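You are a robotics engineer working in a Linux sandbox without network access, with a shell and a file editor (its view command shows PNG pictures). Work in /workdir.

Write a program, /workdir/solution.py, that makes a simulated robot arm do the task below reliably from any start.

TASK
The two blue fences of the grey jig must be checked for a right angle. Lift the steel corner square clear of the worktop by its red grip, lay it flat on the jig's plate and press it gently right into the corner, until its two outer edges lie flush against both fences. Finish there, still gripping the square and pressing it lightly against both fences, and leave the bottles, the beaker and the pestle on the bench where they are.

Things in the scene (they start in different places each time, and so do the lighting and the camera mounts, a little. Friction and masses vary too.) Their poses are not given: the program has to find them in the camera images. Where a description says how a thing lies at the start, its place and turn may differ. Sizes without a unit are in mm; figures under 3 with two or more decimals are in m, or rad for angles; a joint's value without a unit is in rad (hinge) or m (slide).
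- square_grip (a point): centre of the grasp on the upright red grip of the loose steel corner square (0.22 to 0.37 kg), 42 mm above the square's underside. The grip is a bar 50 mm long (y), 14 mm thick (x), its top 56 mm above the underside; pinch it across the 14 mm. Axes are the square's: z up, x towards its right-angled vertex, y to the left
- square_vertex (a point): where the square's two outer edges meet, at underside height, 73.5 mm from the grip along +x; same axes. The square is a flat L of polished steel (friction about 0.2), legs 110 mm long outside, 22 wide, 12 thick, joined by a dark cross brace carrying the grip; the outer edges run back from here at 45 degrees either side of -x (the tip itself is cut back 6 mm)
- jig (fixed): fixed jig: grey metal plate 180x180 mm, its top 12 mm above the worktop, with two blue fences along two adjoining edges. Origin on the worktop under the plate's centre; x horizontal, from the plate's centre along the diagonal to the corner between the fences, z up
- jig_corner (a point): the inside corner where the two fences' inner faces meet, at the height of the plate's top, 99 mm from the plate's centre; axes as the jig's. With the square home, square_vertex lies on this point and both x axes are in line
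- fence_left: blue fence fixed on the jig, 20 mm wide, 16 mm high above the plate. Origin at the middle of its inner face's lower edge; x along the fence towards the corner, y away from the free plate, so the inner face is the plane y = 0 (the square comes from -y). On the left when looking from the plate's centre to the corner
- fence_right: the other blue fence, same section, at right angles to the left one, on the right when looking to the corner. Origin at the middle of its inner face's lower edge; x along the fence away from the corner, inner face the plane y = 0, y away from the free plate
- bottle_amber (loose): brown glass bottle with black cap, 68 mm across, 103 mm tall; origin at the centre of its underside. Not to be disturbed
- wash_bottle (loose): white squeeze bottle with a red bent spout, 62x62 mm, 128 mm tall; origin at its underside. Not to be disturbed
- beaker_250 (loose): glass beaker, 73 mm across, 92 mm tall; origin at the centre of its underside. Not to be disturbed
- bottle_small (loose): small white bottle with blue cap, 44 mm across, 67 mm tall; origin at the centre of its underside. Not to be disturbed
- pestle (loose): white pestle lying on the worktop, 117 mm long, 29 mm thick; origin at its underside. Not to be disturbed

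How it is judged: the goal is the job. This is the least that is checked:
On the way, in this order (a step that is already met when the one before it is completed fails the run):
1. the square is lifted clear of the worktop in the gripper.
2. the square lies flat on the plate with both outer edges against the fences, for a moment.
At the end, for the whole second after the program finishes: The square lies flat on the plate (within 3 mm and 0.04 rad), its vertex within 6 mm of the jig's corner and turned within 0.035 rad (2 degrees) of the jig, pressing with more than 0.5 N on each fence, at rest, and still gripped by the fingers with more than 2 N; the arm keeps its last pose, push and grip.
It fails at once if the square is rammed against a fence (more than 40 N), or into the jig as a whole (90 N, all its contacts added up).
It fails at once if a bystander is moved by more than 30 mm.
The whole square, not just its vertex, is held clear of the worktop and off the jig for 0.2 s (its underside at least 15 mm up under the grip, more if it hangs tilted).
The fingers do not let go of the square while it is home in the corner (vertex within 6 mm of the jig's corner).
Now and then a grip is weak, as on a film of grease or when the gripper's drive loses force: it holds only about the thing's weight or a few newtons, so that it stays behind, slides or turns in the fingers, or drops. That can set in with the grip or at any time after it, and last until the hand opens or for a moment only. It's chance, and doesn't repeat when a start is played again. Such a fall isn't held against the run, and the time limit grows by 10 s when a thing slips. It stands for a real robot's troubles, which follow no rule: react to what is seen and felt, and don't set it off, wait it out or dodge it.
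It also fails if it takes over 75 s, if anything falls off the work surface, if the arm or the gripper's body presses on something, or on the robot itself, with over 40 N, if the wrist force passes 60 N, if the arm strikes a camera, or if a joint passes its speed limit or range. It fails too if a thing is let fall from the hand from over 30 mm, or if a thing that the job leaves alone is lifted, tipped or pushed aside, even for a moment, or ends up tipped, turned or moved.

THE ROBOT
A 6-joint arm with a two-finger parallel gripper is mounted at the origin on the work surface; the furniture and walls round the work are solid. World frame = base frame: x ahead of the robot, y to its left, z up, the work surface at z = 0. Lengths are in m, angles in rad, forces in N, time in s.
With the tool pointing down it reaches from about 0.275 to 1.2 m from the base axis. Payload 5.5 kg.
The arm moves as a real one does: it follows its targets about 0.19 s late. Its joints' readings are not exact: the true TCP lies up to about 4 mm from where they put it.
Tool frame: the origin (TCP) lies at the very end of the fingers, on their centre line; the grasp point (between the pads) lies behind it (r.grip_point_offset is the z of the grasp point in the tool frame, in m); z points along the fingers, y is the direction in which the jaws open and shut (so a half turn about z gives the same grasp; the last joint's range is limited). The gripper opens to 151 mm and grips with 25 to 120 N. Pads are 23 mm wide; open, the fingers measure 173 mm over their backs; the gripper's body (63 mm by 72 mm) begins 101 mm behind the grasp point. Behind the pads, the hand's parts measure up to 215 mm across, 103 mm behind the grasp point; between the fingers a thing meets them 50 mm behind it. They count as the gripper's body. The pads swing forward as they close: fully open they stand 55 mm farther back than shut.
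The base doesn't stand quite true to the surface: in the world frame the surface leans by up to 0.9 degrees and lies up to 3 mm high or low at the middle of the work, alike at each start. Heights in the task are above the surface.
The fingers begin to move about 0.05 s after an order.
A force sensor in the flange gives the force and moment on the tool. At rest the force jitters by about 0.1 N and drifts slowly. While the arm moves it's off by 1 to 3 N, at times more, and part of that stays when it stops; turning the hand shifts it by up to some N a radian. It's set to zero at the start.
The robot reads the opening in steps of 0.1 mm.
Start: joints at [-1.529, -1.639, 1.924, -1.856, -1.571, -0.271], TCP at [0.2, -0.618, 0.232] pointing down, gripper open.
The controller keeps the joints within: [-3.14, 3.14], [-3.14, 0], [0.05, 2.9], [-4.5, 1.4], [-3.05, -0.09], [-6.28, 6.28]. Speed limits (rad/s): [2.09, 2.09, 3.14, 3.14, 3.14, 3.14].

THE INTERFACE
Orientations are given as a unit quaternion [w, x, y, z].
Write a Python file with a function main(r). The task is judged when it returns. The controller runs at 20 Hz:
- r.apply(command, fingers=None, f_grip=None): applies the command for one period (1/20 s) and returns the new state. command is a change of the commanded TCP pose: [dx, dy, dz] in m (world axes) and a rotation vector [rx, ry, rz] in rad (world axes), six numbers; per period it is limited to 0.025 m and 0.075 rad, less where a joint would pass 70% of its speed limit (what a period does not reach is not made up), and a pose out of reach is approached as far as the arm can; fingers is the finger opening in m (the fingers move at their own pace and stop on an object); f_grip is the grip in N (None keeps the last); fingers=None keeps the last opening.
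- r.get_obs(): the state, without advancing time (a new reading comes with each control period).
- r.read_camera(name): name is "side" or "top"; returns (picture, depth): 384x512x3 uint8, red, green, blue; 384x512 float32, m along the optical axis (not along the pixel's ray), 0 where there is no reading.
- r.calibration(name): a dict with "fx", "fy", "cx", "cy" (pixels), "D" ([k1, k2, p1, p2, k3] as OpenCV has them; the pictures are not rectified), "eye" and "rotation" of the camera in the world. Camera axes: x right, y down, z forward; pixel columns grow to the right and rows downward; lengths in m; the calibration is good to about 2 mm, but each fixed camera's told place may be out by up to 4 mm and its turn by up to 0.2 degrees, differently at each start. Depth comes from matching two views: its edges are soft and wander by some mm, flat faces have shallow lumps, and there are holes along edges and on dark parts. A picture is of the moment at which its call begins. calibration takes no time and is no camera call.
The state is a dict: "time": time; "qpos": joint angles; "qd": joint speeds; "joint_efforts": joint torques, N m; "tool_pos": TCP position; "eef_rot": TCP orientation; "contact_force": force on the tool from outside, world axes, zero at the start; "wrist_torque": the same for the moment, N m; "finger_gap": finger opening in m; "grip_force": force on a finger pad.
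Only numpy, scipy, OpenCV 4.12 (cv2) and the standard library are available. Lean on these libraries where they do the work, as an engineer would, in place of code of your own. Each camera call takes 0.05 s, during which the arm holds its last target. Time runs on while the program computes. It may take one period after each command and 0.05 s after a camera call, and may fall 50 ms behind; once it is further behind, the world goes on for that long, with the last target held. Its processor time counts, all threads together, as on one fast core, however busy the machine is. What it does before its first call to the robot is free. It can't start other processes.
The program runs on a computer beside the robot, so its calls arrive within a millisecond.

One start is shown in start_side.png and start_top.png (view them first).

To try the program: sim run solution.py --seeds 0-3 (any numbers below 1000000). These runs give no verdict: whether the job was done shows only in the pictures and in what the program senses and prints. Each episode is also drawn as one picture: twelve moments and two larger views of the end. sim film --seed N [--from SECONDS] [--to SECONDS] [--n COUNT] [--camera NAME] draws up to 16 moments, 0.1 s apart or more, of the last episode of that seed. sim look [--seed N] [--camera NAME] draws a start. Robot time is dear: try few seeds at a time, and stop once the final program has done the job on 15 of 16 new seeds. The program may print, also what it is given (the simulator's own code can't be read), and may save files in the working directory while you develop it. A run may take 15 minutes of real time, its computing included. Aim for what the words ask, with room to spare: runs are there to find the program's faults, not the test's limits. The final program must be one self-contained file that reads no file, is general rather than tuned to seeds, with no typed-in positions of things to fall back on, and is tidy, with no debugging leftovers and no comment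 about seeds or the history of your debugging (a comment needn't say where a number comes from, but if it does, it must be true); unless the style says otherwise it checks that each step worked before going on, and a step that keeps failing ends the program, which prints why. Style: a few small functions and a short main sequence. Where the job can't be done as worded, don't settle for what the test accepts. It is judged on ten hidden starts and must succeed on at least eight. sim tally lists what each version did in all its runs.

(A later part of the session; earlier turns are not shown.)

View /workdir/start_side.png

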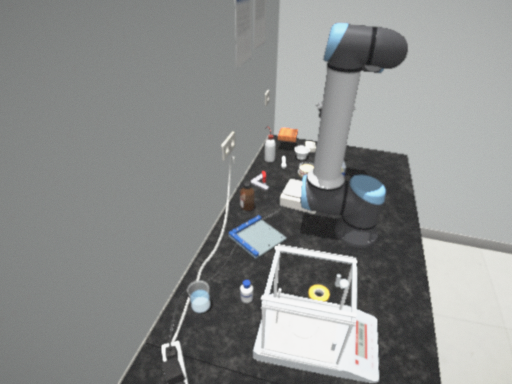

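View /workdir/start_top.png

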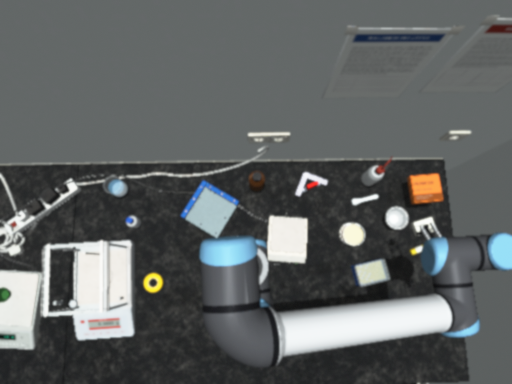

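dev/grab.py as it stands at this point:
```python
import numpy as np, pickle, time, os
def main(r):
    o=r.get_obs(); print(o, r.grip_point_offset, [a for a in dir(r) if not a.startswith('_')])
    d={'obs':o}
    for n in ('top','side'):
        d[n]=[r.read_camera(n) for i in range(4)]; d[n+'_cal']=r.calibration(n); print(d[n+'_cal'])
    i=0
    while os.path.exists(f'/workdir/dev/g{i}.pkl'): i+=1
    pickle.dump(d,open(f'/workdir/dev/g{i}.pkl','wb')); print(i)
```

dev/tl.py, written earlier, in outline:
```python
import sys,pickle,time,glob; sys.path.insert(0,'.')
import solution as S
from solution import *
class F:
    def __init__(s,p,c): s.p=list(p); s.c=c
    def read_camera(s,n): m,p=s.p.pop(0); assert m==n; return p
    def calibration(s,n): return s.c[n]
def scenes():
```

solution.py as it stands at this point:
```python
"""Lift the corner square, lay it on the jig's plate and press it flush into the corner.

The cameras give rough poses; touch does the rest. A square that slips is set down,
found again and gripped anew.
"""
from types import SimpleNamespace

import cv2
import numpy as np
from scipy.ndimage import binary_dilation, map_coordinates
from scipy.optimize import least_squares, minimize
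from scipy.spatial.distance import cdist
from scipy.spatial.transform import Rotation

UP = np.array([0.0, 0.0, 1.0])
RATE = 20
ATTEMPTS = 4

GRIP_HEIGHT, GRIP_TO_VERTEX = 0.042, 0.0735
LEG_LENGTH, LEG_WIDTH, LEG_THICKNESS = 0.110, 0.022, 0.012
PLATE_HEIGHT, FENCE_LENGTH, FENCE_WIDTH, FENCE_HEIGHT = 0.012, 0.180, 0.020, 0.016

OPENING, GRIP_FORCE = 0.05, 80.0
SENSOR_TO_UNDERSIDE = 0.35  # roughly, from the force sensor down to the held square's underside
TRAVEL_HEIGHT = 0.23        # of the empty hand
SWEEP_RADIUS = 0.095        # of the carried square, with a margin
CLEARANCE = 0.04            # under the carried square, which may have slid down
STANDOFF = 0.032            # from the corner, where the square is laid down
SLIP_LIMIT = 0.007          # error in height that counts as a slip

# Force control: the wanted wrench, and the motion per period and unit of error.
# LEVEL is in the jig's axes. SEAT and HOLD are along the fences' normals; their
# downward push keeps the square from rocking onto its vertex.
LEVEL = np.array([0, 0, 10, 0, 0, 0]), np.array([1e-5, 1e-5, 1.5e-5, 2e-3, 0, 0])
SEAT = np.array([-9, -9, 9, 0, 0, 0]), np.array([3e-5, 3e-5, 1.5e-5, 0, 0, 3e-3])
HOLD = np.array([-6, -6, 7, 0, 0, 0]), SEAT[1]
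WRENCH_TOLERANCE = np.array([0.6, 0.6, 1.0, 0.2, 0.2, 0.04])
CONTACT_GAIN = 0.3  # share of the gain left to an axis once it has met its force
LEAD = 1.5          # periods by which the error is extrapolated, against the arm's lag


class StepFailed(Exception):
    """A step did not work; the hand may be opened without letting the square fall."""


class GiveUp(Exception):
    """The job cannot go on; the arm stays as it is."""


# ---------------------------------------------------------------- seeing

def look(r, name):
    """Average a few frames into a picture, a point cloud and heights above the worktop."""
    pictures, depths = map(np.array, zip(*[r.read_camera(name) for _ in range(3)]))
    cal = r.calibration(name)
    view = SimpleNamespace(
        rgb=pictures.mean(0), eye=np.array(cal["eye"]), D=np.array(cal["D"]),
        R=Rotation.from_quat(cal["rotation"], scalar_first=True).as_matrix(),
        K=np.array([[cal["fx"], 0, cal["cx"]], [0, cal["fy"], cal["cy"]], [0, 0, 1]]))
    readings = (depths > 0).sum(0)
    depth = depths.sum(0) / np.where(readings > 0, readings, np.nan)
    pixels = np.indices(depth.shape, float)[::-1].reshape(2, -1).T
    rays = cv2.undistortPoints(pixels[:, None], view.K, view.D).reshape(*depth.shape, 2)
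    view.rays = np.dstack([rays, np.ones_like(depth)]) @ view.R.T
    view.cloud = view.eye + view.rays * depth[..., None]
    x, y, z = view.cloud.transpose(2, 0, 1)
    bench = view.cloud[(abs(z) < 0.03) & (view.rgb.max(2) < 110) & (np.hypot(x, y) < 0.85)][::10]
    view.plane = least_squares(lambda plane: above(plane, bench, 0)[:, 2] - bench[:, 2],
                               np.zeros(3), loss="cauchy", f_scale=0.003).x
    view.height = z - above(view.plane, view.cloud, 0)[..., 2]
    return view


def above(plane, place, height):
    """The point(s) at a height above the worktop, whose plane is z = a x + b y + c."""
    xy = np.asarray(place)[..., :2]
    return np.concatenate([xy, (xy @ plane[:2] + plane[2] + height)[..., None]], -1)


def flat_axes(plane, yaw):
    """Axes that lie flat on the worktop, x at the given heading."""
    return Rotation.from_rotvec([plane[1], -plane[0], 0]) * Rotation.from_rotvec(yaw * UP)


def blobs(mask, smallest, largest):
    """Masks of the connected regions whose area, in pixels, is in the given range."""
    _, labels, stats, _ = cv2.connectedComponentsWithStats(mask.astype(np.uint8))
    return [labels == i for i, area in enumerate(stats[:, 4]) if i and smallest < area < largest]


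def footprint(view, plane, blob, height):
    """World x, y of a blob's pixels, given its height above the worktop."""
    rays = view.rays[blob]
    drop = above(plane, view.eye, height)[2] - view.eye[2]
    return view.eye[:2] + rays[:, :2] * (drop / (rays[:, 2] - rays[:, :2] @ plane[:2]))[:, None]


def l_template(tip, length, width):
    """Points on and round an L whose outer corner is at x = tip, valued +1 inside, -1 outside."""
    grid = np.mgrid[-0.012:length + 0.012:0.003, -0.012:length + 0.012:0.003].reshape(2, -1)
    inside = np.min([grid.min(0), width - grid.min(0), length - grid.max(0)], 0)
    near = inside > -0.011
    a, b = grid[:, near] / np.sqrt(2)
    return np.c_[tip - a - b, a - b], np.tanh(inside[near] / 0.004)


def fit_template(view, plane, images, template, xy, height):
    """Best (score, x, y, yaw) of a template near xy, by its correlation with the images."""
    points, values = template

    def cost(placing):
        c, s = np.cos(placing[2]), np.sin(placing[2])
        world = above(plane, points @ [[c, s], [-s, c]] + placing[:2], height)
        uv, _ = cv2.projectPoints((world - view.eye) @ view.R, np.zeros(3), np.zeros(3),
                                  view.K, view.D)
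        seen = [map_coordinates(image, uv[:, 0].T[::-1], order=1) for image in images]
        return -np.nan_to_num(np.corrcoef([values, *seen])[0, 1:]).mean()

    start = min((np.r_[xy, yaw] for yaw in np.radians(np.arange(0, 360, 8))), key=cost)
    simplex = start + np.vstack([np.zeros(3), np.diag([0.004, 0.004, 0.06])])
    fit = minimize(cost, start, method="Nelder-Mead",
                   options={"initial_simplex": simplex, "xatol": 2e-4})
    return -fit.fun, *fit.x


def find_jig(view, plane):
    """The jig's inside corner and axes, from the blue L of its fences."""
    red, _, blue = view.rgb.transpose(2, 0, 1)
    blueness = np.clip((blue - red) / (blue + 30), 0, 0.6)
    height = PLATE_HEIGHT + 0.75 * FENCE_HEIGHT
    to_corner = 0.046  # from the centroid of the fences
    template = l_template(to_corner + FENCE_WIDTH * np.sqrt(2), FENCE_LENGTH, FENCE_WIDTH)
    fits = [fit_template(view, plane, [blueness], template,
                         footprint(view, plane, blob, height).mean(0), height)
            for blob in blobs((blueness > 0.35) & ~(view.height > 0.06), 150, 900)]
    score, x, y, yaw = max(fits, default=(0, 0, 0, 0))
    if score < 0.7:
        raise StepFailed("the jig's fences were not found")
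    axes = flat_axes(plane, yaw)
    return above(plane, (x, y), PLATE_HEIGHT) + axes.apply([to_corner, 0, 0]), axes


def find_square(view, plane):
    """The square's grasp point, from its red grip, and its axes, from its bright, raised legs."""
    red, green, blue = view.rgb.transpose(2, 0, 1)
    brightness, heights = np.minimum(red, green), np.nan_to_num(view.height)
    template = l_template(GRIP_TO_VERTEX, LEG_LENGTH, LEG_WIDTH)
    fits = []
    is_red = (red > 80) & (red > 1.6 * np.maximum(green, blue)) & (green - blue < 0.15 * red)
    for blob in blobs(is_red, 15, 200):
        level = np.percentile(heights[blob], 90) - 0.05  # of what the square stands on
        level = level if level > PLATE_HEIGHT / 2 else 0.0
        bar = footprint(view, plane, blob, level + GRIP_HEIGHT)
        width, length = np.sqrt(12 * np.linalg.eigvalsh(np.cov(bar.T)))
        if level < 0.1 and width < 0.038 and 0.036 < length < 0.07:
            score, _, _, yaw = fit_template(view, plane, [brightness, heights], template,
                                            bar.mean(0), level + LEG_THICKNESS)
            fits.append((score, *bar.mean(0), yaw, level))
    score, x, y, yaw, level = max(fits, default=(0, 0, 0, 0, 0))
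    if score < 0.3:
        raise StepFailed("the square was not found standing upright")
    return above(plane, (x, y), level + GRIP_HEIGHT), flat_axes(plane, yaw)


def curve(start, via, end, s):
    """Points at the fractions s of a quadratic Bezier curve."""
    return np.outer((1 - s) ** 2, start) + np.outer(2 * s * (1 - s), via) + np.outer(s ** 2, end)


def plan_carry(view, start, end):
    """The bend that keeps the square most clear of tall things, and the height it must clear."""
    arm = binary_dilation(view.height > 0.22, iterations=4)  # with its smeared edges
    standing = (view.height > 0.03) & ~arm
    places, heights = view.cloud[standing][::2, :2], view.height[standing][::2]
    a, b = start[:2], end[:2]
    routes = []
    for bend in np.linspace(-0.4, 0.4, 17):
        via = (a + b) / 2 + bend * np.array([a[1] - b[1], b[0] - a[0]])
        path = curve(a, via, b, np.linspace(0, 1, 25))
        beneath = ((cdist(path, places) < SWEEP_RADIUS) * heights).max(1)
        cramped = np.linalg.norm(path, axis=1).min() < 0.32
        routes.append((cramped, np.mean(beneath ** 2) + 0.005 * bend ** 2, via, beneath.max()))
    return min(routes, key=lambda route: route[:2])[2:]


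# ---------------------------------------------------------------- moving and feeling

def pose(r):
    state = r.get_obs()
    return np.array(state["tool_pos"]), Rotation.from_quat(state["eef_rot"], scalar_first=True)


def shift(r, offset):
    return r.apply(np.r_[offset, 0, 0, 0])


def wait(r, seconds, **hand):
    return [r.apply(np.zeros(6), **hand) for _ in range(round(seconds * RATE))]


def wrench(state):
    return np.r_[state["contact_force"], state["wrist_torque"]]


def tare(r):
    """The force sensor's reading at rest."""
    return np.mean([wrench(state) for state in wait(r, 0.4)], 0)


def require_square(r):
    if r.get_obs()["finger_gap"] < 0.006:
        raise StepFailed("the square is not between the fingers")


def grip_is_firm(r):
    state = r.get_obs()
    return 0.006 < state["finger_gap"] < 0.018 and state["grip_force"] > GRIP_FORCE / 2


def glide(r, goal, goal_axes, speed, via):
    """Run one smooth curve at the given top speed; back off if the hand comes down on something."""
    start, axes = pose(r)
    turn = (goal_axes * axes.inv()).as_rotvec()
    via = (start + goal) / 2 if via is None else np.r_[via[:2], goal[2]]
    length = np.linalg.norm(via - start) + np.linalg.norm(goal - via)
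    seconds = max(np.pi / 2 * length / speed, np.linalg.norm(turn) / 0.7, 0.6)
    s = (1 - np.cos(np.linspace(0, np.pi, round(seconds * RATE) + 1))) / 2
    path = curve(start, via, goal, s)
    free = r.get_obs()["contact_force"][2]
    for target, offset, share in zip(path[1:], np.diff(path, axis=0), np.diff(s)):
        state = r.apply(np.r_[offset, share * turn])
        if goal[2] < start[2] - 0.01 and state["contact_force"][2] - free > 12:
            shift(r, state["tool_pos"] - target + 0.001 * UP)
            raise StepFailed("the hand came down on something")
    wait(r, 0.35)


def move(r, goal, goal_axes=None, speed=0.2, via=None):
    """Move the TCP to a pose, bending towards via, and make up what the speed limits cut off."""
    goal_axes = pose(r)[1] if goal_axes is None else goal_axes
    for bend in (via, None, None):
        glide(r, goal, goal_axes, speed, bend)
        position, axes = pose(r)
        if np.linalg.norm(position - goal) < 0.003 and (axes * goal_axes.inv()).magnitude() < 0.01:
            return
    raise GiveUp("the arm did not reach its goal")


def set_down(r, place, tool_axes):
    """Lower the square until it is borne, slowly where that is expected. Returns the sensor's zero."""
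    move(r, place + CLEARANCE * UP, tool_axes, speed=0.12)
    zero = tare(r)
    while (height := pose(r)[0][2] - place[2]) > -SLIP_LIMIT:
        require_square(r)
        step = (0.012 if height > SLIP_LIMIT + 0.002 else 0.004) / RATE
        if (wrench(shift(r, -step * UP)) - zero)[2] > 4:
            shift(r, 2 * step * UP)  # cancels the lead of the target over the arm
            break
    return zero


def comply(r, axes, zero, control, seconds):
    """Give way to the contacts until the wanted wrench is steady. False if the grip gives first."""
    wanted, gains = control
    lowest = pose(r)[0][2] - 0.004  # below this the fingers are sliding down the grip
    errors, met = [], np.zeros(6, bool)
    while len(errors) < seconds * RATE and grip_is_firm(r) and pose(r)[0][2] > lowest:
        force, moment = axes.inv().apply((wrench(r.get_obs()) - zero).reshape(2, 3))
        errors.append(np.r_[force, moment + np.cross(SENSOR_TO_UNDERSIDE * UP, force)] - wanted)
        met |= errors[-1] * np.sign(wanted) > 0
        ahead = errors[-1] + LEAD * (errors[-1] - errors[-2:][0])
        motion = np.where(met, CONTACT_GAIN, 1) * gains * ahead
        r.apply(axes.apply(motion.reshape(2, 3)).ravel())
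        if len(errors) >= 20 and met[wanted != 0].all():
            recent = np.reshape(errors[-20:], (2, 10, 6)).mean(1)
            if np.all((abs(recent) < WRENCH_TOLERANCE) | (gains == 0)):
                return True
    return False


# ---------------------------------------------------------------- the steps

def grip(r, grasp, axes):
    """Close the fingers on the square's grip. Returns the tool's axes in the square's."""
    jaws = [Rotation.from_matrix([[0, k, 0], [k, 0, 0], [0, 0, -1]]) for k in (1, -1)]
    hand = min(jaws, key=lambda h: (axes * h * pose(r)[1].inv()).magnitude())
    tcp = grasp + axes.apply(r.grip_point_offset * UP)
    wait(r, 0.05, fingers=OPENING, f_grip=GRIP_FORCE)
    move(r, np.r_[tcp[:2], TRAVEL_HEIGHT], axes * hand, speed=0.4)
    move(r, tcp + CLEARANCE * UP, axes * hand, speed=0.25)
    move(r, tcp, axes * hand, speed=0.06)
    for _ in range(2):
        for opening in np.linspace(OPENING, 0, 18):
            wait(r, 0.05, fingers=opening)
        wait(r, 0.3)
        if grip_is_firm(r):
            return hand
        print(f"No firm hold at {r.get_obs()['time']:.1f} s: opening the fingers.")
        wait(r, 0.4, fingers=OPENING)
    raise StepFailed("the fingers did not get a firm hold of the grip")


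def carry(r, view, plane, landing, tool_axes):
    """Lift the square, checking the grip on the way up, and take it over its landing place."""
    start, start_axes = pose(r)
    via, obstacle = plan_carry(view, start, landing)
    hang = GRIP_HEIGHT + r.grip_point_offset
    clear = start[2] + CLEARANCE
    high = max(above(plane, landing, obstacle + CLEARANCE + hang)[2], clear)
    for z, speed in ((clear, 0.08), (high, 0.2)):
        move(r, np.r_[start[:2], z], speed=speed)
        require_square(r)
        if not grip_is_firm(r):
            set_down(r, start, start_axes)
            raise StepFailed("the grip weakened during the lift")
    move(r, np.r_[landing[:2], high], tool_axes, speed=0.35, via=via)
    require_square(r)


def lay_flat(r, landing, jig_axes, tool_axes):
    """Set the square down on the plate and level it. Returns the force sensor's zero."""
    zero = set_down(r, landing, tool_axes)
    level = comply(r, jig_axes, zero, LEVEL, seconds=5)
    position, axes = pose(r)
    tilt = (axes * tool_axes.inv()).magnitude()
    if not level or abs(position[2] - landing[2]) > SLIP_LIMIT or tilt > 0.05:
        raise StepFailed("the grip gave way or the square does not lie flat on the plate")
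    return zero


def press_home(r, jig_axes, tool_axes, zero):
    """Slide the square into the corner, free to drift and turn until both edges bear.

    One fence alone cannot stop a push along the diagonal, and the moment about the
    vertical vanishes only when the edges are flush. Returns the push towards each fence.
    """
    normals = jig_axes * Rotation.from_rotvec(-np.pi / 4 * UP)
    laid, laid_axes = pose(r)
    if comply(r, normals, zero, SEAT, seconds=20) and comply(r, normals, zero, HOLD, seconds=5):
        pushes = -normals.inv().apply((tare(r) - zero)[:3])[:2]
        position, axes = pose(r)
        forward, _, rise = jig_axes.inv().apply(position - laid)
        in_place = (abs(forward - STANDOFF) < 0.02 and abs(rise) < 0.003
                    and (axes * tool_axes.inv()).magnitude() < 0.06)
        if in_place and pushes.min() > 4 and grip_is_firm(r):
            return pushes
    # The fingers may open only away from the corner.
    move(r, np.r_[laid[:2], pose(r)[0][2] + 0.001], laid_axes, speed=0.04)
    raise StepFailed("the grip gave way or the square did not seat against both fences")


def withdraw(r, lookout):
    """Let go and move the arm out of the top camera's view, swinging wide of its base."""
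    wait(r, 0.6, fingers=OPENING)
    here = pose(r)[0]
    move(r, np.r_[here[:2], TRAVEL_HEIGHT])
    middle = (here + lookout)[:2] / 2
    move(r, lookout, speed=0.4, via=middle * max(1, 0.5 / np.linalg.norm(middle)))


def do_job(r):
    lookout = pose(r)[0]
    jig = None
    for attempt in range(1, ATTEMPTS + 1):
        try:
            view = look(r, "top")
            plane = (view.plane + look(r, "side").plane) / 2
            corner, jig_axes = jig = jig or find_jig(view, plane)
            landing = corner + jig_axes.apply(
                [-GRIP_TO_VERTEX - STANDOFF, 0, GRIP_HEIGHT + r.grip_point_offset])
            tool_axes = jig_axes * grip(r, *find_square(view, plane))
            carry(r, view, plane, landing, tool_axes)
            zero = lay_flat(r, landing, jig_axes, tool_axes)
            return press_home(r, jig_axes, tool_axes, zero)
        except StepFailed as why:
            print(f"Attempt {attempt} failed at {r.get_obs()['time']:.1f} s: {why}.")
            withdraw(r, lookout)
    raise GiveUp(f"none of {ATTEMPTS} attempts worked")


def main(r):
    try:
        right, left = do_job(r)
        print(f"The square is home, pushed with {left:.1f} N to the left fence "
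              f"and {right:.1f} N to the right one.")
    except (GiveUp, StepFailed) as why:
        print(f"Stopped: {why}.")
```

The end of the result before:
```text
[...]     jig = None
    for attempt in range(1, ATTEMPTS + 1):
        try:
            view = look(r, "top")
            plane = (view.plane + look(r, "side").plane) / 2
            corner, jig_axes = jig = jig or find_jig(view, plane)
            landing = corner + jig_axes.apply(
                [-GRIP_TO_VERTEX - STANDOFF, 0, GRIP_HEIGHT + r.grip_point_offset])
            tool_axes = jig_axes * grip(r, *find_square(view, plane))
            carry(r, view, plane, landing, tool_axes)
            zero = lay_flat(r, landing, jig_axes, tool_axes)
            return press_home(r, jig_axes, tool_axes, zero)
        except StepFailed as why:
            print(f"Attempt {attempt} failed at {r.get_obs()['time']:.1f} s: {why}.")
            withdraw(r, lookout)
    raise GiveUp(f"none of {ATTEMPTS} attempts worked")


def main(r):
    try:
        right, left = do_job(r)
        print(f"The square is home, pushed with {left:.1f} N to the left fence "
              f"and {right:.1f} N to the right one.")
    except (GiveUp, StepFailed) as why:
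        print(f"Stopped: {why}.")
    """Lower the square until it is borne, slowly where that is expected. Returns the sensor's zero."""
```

```bash
cd /workdir; python3 - <<'E'
s=open('solution.py').read()
s=s.replace('''        level = level if level > PLATE_HEIGHT / 2 else 0.0
''','''        if level < 2 * PLATE_HEIGHT:
            level = PLATE_HEIGHT if level > PLATE_HEIGHT / 2 else 0.0
''')
s=s.replace('"""Lower the square until it is borne, slowly where that is expected. Returns the sensor\'s zero."""','"""Lower the square until it is borne, slowly at the end. Returns the force sensor\'s zero."""')
s=s.replace('''            corner, jig_axes = jig = jig or find_jig(view, plane)
''','''            jig = jig or find_jig(view, plane)
            corner, jig_axes = jig
''')
s=s.replace('''def do_job(r):
''','''def do_job(r):
    """Run the steps, starting again from a fresh look whenever one fails."""
''')
open('solution.py','w').write(s)
E
python3 dev/tl.py | tail -12; sim run solution.py --seeds 100-103; sim run solution.py --seeds 104-107
```

```text
run_172464.pkl0 plane -4.0 grip90 0.4 legs -0.8 disc 5.9 level 0.0 66 [25. 49.] [0.74] 0.9
run_172464.pkl1 plane -4.0 grip90 17.5 legs 9.6 disc 17.7 level 12.0 51 [18. 49.] [0.66] 0.9
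run_174996.pkl0 plane 5.7 grip90 -0.7 legs -1.0 disc 6.4 level 0.0 73 [28. 47.] [0.66] 0.91
run_174996.pkl1 plane 5.6 grip90 1.0 legs -1.9 disc 8.4 level 0.0 69 [24. 49.] [0.76] 0.91
run_184820.pkl0 plane -0.2 grip90 -0.7 legs -1.0 disc 7.8 level 0.0 77 [27. 52.] [0.81] 0.9
run_184820.pkl1 plane -0.3 grip90 14.3 legs 10.9 disc 19.1 level 12.0 43 [16. 48.] [0.64] 0.9
run_184820.pkl2 plane -0.4 grip90 12.5 legs 10.4 disc 19.1 level 12.0 44 [17. 48.] [0.65] 0.9
run_185106.pkl0 plane 0.7 grip90 -1.5 legs -0.4 disc 5.8 level 0.0 73 [25. 54.] [0.85] 0.91
run_200374.pkl0 plane 0.9 grip90 -0.4 legs -2.0 disc 6.0 level 0.0 73 [24. 52.] [0.76] 0.92
run_200551.pkl0 plane 1.1 grip90 -0.6 legs -1.5 disc 6.0 level 0.0 69 [23. 52.] [0.73] 0.92
run_202134.pkl0 plane -2.2 grip90 -1.1 legs -3.0 disc 6.0 level 0.0 73 [24. 53.] [0.68] 0.92
run_202167.pkl0 plane 0.6 grip90 1.7 legs -1.1 disc 6.0 level 0.0 82 [27. 54.] [0.77] 0.92
seed 100: ran (34.92 s, 0.42 s of it while the program computed)
  peaks (forces smoothed over 0.04 s; joint_speed as a share of its limit): {'wrist_N': 19.57, 'joint_speed': 0.52}
  printed:
    The square is home, pushed with 6.4 N to the left fence and 6.2 N to the right one.
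seed 101: ran (33.87 s, 0.42 s of it while the program computed)
  peaks (forces smoothed over 0.04 s; joint_speed as a share of its limit): {'wrist_N': 20.4, 'joint_speed': 0.38}
  printed:
    The square is home, pushed with 6.2 N to the left fence and 6.1 N to the right one.
seed 102: ran (38.01 s, 0.36 s of it while the program computed)
  peaks (forces smoothed over 0.04 s; joint_speed as a share of its limit): {'wrist_N': 22.31, 'joint_speed': 0.35}
  printed:
    The square is home, pushed with 6.3 N to the left fence and 6.2 N to the right one.
seed 103: ran (32.96 s, 0.36 s of it while the program computed)
  peaks (forces smoothed over 0.04 s; joint_speed as a share of its limit): {'wrist_N': 23.4, 'joint_speed': 0.35}
  printed:
    The square is home, pushed with 6.0 N to the left fence and 6.2 N to the right one.
seed 100 drawn, picture: /workdir/pics/film_24_100.png
seed 101 drawn, picture: /workdir/pics/film_24_101.png
seed 102 drawn, picture: /workdir/pics/film_24_102.png
seed 103 drawn, picture: /workdir/pics/film_24_103.png
4 run
seed 104: ran (34.43 s, 0.28 s of it while the program computed)
  peaks (forces smoothed over 0.04 s; joint_speed as a share of its limit): {'wrist_N': 25.69, 'joint_speed': 0.35}
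  printed:
    The square is home, pushed with 6.2 N to the left fence and 6.2 N to the right one.
seed 105: ran (32.23 s, 0.33 s of it while the program computed)
  peaks (forces smoothed over 0.04 s; joint_speed as a share of its limit): {'wrist_N': 17.54, 'joint_speed': 0.37}
  printed:
    The square is home, pushed with 6.2 N to the left fence and 6.1 N to the right one.
seed 106: ran (34.17 s, 0.37 s of it while the program computed)
  peaks (forces smoothed over 0.04 s; joint_speed as a share of its limit): {'wrist_N': 21.7, 'joint_speed': 0.5}
  printed:
    The square is home, pushed with 6.3 N to the left fence and 6.2 N to the right one.
seed 107: ran (35.03 s, 0.33 s of it while the program computed)
  peaks (forces smoothed over 0.04 s; joint_speed as a share of its limit): {'wrist_N': 22.71, 'joint_speed': 0.44}
  printed:
    The square is home, pushed with 6.1 N to the left fence and 6.3 N to the right one.
seed 104 drawn, picture: /workdir/pics/film_28_104.png
seed 105 drawn, picture: /workdir/pics/film_28_105.png
seed 106 drawn, picture: /workdir/pics/film_28_106.png
seed 107 drawn, picture: /workdir/pics/film_28_107.png
4 run
```

```bash
cd /workdir; sim run solution.py --seeds 108-111; sim run solution.py --seeds 112-115; cat > dev/ends.py <<'E'
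import cv2,glob,numpy as np
T=[]
for s in range(100,116):
    im=cv2.imread(sorted(glob.glob(f'pics/film_*_{s}.png'))[-1]); c=cv2.resize(im[890:1010,830:950],None,fx=4,fy=4,interpolation=cv2.INTER_CUBIC)
    cv2.putText(c,str(s),(5,25),0,.8,(0,255,255),2); T.append(c)
cv2.imwrite('dev/ends.png',np.vstack([np.hstack(T[i:i+4]) for i in range(0,16,4)]))
E
python3 dev/ends.py
```

View /workdir/dev/ends.png

```text
seed 108: ran (34.93 s, 0.38 s of it while the program computed)
  peaks (forces smoothed over 0.04 s; joint_speed as a share of its limit): {'wrist_N': 23.06, 'joint_speed': 0.32}
  printed:
    The square is home, pushed with 6.2 N to the left fence and 6.4 N to the right one.
seed 109: ran (32.17 s, 0.32 s of it while the program computed)
  peaks (forces smoothed over 0.04 s; joint_speed as a share of its limit): {'wrist_N': 24.91, 'joint_speed': 0.51}
  printed:
    The square is home, pushed with 6.3 N to the left fence and 6.2 N to the right one.
seed 110: ran (36.03 s, 0.28 s of it while the program computed)
  peaks (forces smoothed over 0.04 s; joint_speed as a share of its limit): {'wrist_N': 19.94, 'joint_speed': 0.36}
  printed:
    The square is home, pushed with 6.1 N to the left fence and 6.4 N to the right one.
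seed 111: ran (33.92 s, 0.22 s of it while the program computed)
  peaks (forces smoothed over 0.04 s; joint_speed as a share of its limit): {'wrist_N': 24.61, 'joint_speed': 0.28}
  printed:
    The square is home, pushed with 6.1 N to the left fence and 6.2 N to the right one.
seed 108 drawn, picture: /workdir/pics/film_32_108.png
seed 109 drawn, picture: /workdir/pics/film_32_109.png
seed 110 drawn, picture: /workdir/pics/film_32_110.png
seed 111 drawn, picture: /workdir/pics/film_32_111.png
4 run
seed 112: ran (31.84 s, 0.34 s of it while the program computed)
  peaks (forces smoothed over 0.04 s; joint_speed as a share of its limit): {'wrist_N': 24.03, 'joint_speed': 0.51}
  printed:
    The square is home, pushed with 6.1 N to the left fence and 6.1 N to the right one.
seed 113: stopped at 3.17 s: the arm or the gripper's body pressed on something with over 40 N (gripper body on wall_outlet_c4) (3.17 s, 0.29 s of it while the program computed)
  peaks (forces smoothed over 0.04 s; joint_speed as a share of its limit): {'wrist_N': 41.38, 'joint_speed': 0.35}
seed 114: ran (34.02 s, 0.27 s of it while the program computed)
  peaks (forces smoothed over 0.04 s; joint_speed as a share of its limit): {'wrist_N': 23.23, 'joint_speed': 0.5}
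  printed:
    The square is home, pushed with 6.1 N to the left fence and 6.3 N to the right one.
seed 115: ran (36.0 s, 0.35 s of it while the program computed)
  peaks (forces smoothed over 0.04 s; joint_speed as a share of its limit): {'wrist_N': 24.16, 'joint_speed': 0.45}
  printed:
    The square is home, pushed with 6.1 N to the left fence and 6.4 N to the right one.
seed 112 drawn, picture: /workdir/pics/film_36_112.png
seed 113 drawn, picture: /workdir/pics/film_36_113.png
seed 114 drawn, picture: /workdir/pics/film_36_114.png
seed 115 drawn, picture: /workdir/pics/film_36_115.png
4 run
```

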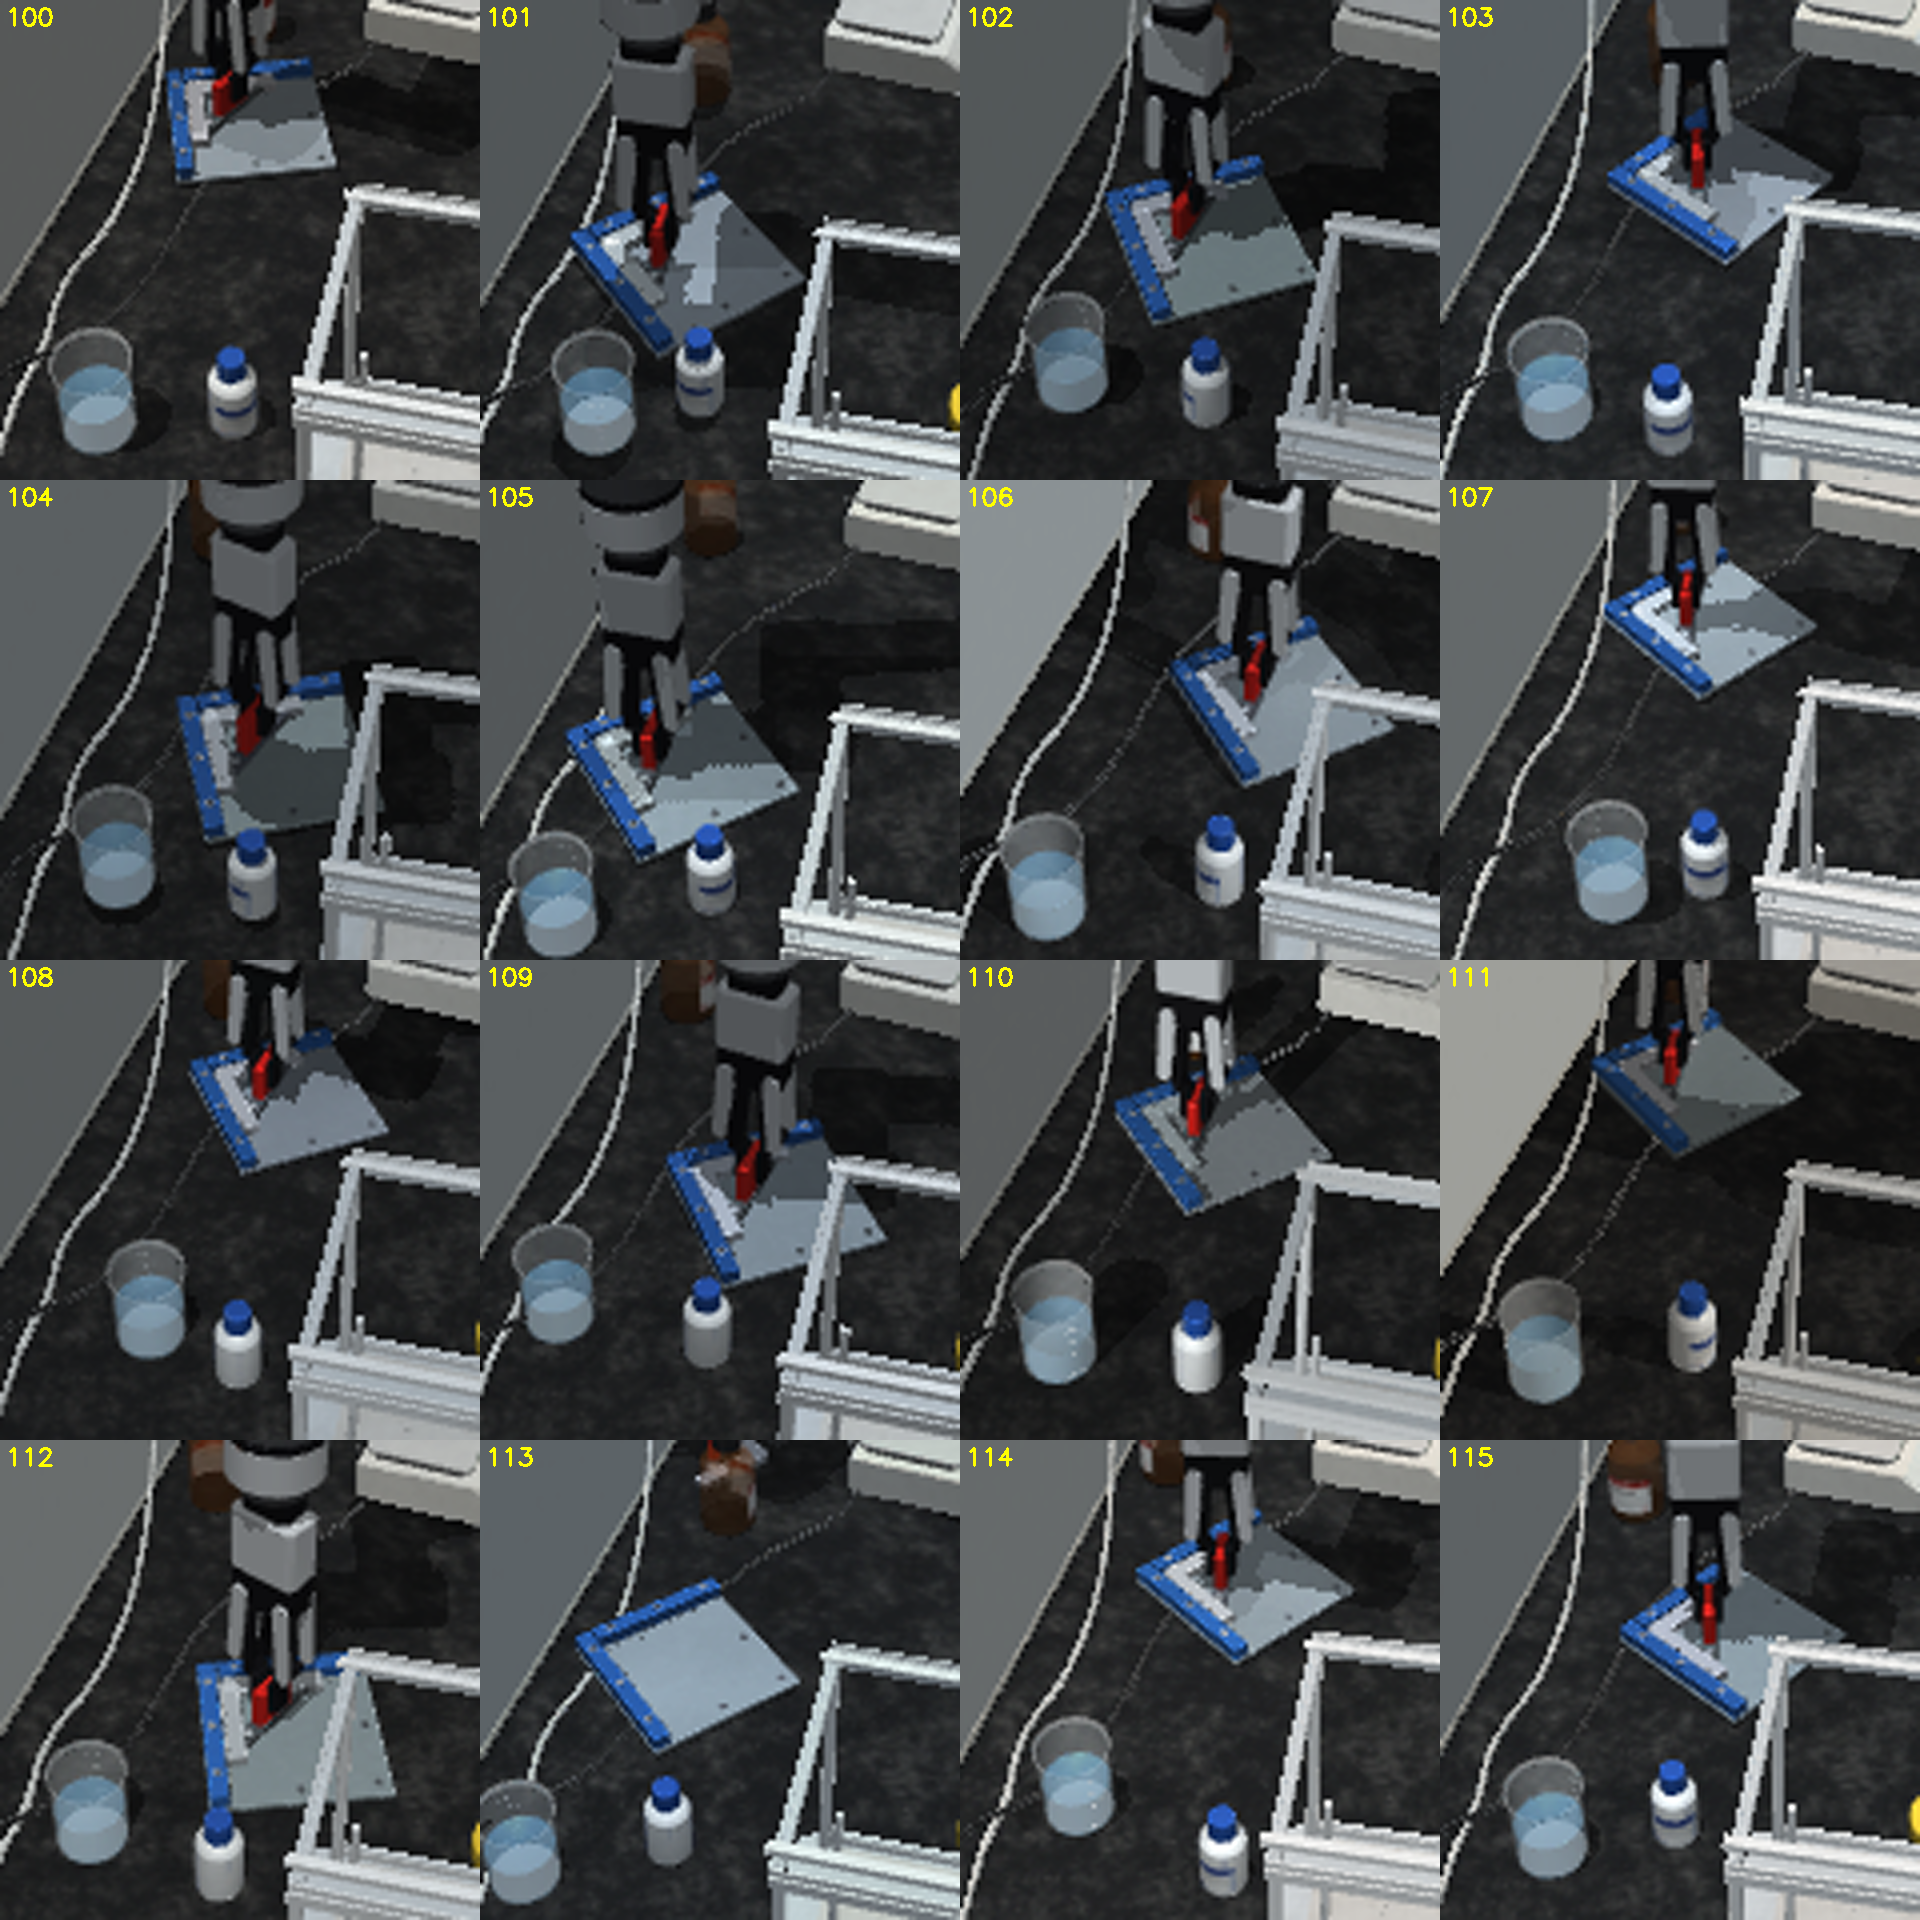

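View /workdir/pics/film_36_113.png

```bash
cd /workdir; sim run dev/grab.py --seeds 113 | tail -2; cat > dev/t113.py <<'E'
import sys; sys.path.insert(0,'dev')
from tl import *
for f,r in scenes():
    if f[-6:]!='g6.pkl': continue
    v=look(r,'top'); s=look(r,'side'); pl=(v.plane+s.plane)/2
    p,A=find_square(v,pl); print(p,A.as_euler('xyz',degrees=True)); print(find_jig(v,pl)[0])
    for w in (v,s):
        c=w.cloud.reshape(-1,3); c=c[(c[:,2]>.2)&(c[:,2]<.6)&(c[:,0]>.5)&(abs(c[:,1])<.5)]
        wall=np.median(c[:,0]); q=c[c[:,0]<wall-.008]; print(wall,len(q),np.percentile(q,[1,10,50,90,99],axis=0).round(3))
E
python3 dev/t113.py
```

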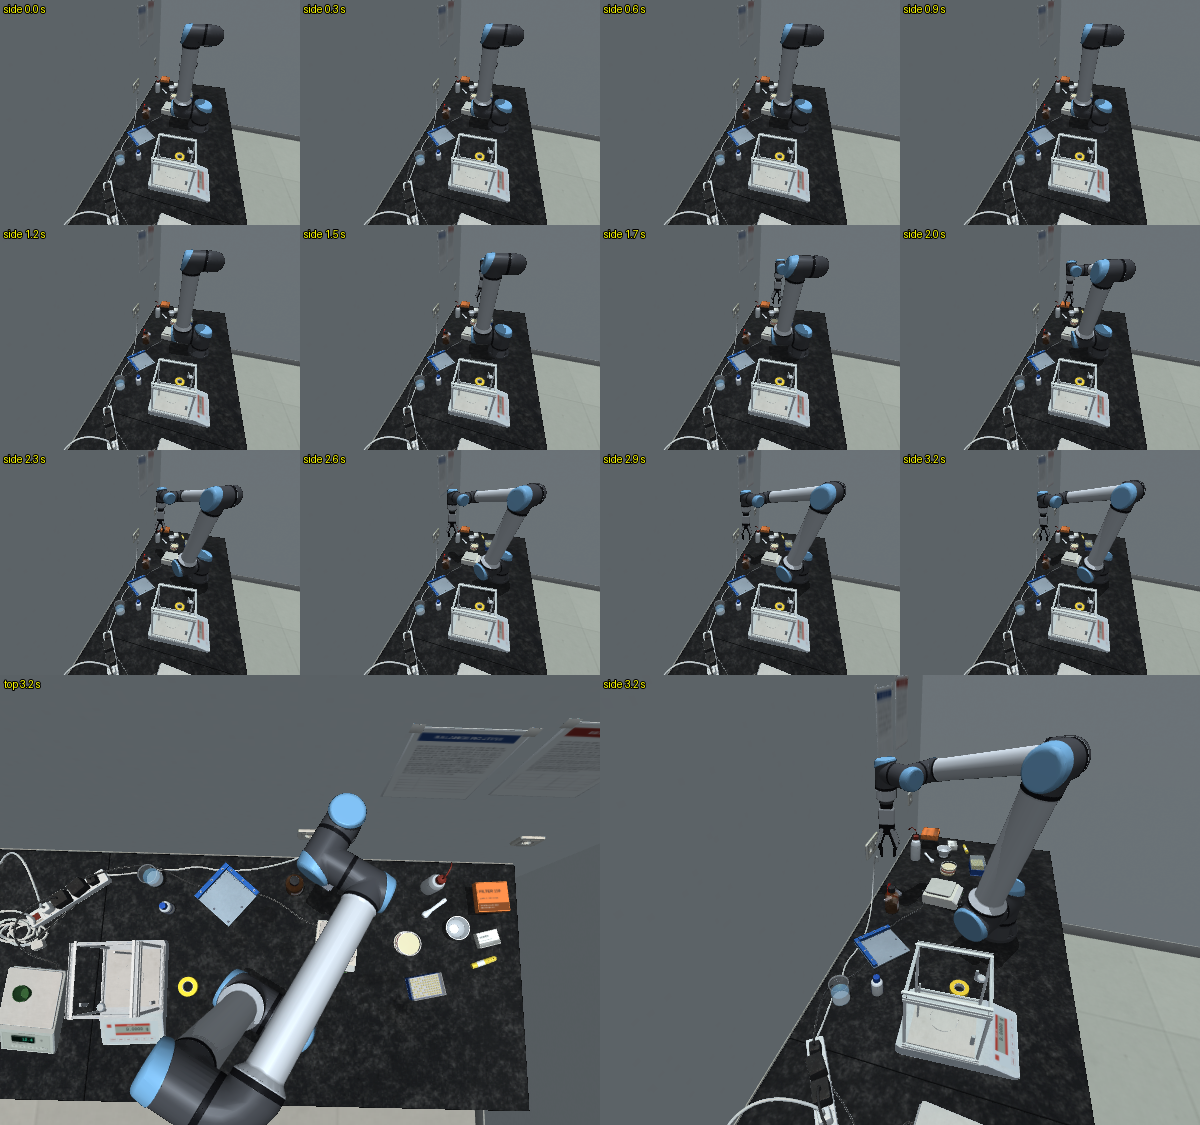

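```text
    6
1 run
[ 0.56948827 -0.11565091  0.04180647] [  -0.51078316   -0.27269734 -169.68707949]
[0.57514076 0.27758082 0.01488491]
0.6369835796951495 315 [[ 0.61  -0.15   0.211]
 [ 0.622 -0.137  0.248]
 [ 0.626 -0.07   0.3  ]
 [ 0.628 -0.013  0.333]
 [ 0.629  0.001  0.34 ]]
0.6412542269808337 119 [[ 0.614 -0.142  0.212]
 [ 0.63  -0.12   0.238]
 [ 0.632 -0.066  0.296]
 [ 0.633 -0.009  0.328]
 [ 0.633  0.426  0.334]]
```

```bash
cd /workdir; cp solution.py dev/v1.py; python3 - <<'E'
s=open('solution.py').read()
def rep(a,b):
    global s
    assert s.count(a)==1,a; s=s.replace(a,b)
rep("OPENING, GRIP_FORCE = 0.05,","OPENING, GRIP_FORCE = 0.044,")
rep('''def curve(''','''def away_from_walls(view, place):
    """The x, y nearest to a place where the raised hand is clear of walls and their fittings."""
    tall = view.cloud[(view.height > 0.2) & (view.height < 0.5)][:, :2]
    away = place[:2] - tall[np.linalg.norm(tall, axis=1) > np.linalg.norm(place[:2])]
    distances = np.linalg.norm(away, axis=1)
    if not np.any(distances < SWEEP_RADIUS):
        return place[:2]
    direction = away[distances < SWEEP_RADIUS].mean(0)
    return place[:2] + direction / np.linalg.norm(direction) * (SWEEP_RADIUS - distances.min())


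def curve(''')
rep("else np.r_[via[:2], goal[2]]","else via")
rep("def grip(r, grasp, axes):","def grip(r, view, grasp, axes):")
rep('''    move(r, np.r_[tcp[:2], TRAVEL_HEIGHT], axes * hand, speed=0.4)
    move(r, tcp + CLEARANCE * UP, axes * hand, speed=0.25)
''','''    roomy, over = away_from_walls(view, tcp), tcp + CLEARANCE * UP
    move(r, np.r_[roomy, TRAVEL_HEIGHT], axes * hand, speed=0.4)
    move(r, over, axes * hand, via=np.r_[roomy, over[2]])
''')
rep('''    via, obstacle = plan_carry(view, start, landing)
''','''    roomy = away_from_walls(view, start)
    via, obstacle = plan_carry(view, roomy, landing)
''')
rep('''    for z, speed in ((clear, 0.08), (high, 0.2)):
        move(r, np.r_[start[:2], z], speed=speed)
''','''    for xy, z, speed in ((start[:2], clear, 0.07), (roomy, high, 0.17)):
        move(r, np.r_[xy, z], speed=speed, via=np.r_[start[:2], z])
''')
rep("speed=0.35, via=via)","speed=0.35, via=np.r_[via, high])")
rep("def withdraw(r, lookout):","def withdraw(r, view, lookout):")
rep('''    here = pose(r)[0]
    move(r, np.r_[here[:2], TRAVEL_HEIGHT])
    middle = (here + lookout)[:2] / 2
    move(r, lookout, speed=0.4, via=middle * max(1, 0.5 / np.linalg.norm(middle)))
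''','''    over = pose(r)[0] + CLEARANCE * UP
    roomy = away_from_walls(view, over)
    move(r, over)
    move(r, np.r_[roomy, TRAVEL_HEIGHT], via=np.r_[roomy, over[2]])
    middle = (roomy + lookout[:2]) / 2
    wide = middle * max(1, 0.5 / np.linalg.norm(middle))
    move(r, lookout, speed=0.4, via=np.r_[wide, TRAVEL_HEIGHT])
''')
rep("grip(r, *find_square","grip(r, view, *find_square")
rep("withdraw(r, lookout)\n    raise","withdraw(r, view, lookout)\n    raise")
rep('''        try:
            view = look(r, "top")
            plane = (view.plane + look(r, "side").plane) / 2
''','''        view = look(r, "top")
        plane = (view.plane + look(r, "side").plane) / 2
        try:
''')
open('solution.py','w').write(s)
E
cat > dev/tw.py <<'E'
import sys; sys.path.insert(0,'dev')
from tl import *
for f,r in scenes():
    v=look(r,'top'); s=look(r,'side'); pl=(v.plane+s.plane)/2
    p,A=find_square(v,pl); c,J=find_jig(v,pl); w=away_from_walls(v,p); print(f,p.round(3),(w-p[:2]).round(3),plan_carry(v,w,c+J.apply([-.1055,0,0])))
E
python3 dev/tw.py
cat > dev/injD.py <<'E'
_S={'n':0}
def INJECT(r,tag,c,k):   # report a weak grip high in the lift, until the hand opens
    o=r.get_obs()
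    if tag=='carry' and o['tool_pos'][2]>.1 and not _S['n']: _S['n']=1; _S['weak']=1; print('inject',o['time'])
    if k.get('fingers',0)>.03: _S['weak']=0
    return c,k
_P.get_obs=lambda s: dict(s.r.get_obs(),grip_force=12.) if _S.get('weak') else s.r.get_obs()
E
cat solution.py dev/wrap.py dev/injD.py > dev/tD.py; sim run dev/tD.py --seeds 113
```

```text
dev/g0.pkl [ 0.47  -0.288  0.041] [0. 0.] (array([ 0.42945134, -0.0813006 ]), np.float64(0.08241259936801934))
dev/g1.pkl [ 0.496 -0.192  0.04 ] [0. 0.] (array([0.25889468, 0.00047309]), np.float64(0.08221010621262893))
dev/g2.pkl [ 0.424 -0.369  0.042] [0. 0.] (array([ 0.47590055, -0.06266541]), np.float64(0.08410016333489763))
dev/g3.pkl [ 0.494 -0.204  0.041] [0. 0.] (array([ 0.33317615, -0.0394327 ]), np.float64(0.08321444451969394))
dev/g4.pkl [ 0.496 -0.387  0.034] [0. 0.] (array([ 0.39700716, -0.10763712]), np.float64(0.08553573510592938))
dev/g5.pkl [ 0.47  -0.346  0.037] [0. 0.] (array([ 0.43334012, -0.10602409]), np.float64(0.10019994119123694))
dev/g6.pkl [ 0.569 -0.116  0.042] [-0.041 -0.001] (array([0.34508994, 0.05218876]), np.float64(0.1441437332236557))
dev/run_172464.pkl0 [ 0.456 -0.155  0.036] [0. 0.] (array([0.33511942, 0.05009447]), np.float64(0.08583893379145531))
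dev/run_172464.pkl1 [0.355 0.29  0.054] [0. 0.] (array([0.3509944 , 0.28865945]), np.float64(0.07020871714545791))
dev/run_174996.pkl0 [ 0.431 -0.335  0.046] [0. 0.] (array([0.26802153, 0.02579301]), np.float64(0.08645717904315565))
dev/run_174996.pkl1 [0.358 0.133 0.049] [0. 0.] (array([0.37251999, 0.2680379 ]), np.float64(0.053249169346966205))
dev/run_184820.pkl0 [ 0.486 -0.263  0.04 ] [0. 0.] (array([ 0.33251666, -0.05461682]), np.float64(0.0851573629214024))
dev/run_184820.pkl1 [0.411 0.197 0.055] [0. 0.] (array([0.40903855, 0.19491661]), np.float64(0.06608247143029836))
dev/run_184820.pkl2 [0.411 0.197 0.055] [0. 0.] (array([0.40894875, 0.19500125]), np.float64(0.06480004128946631))
dev/run_185106.pkl0 [ 0.496 -0.192  0.04 ] [0. 0.] (array([0.25889369, 0.00047895]), np.float64(0.08221010621262893))
dev/run_200374.pkl0 [ 0.494 -0.204  0.041] [0. 0.] (array([ 0.3331962 , -0.03943466]), np.float64(0.08321444451969394))
dev/run_200551.pkl0 [ 0.424 -0.369  0.042] [0. 0.] (array([ 0.47590782, -0.06266626]), np.float64(0.08410016333489763))
dev/run_202134.pkl0 [ 0.47  -0.346  0.036] [0. 0.] (array([ 0.43338326, -0.10606207]), np.float64(0.10019994119123694))
dev/run_202167.pkl0 [ 0.487 -0.253  0.04 ] [0. 0.] (array([0.30336927, 0.00655958]), np.float64(0.08607160478745898))
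seed 113: stopped at 30.23 s: the arm or the gripper's body pressed on something with over 40 N (gripper body on wall_y1_c0) (30.23 s, 0.72 s of it while the program computed)
  peaks (forces smoothed over 0.04 s; joint_speed as a share of its limit): {'wrist_N': 40.51, 'joint_speed': 0.35}
  printed:
    find_jig [0.5752 0.2776 0.0148] 5.1
    find_square [ 0.5695 -0.1157  0.0417] -169.7
    plan_carry [0.345 0.052] 0.144
    inject 10.025
    set_down  t=18.9 dur=7.4 pos [  33.4 -391.4  -11.3] tilt [ 0.0016 -0.0011] yaw 5.2 peak [1.6 1.4 7.8] grip 82.1 10.2
    Attempt 1 failed at 18.9 s: the grip weakened during the lift.
    find_square [ 0.5788 -0.1154  0.0416] -170.2
seed 113 drawn, picture: /workdir/pics/film_38_113.png
1 run
```

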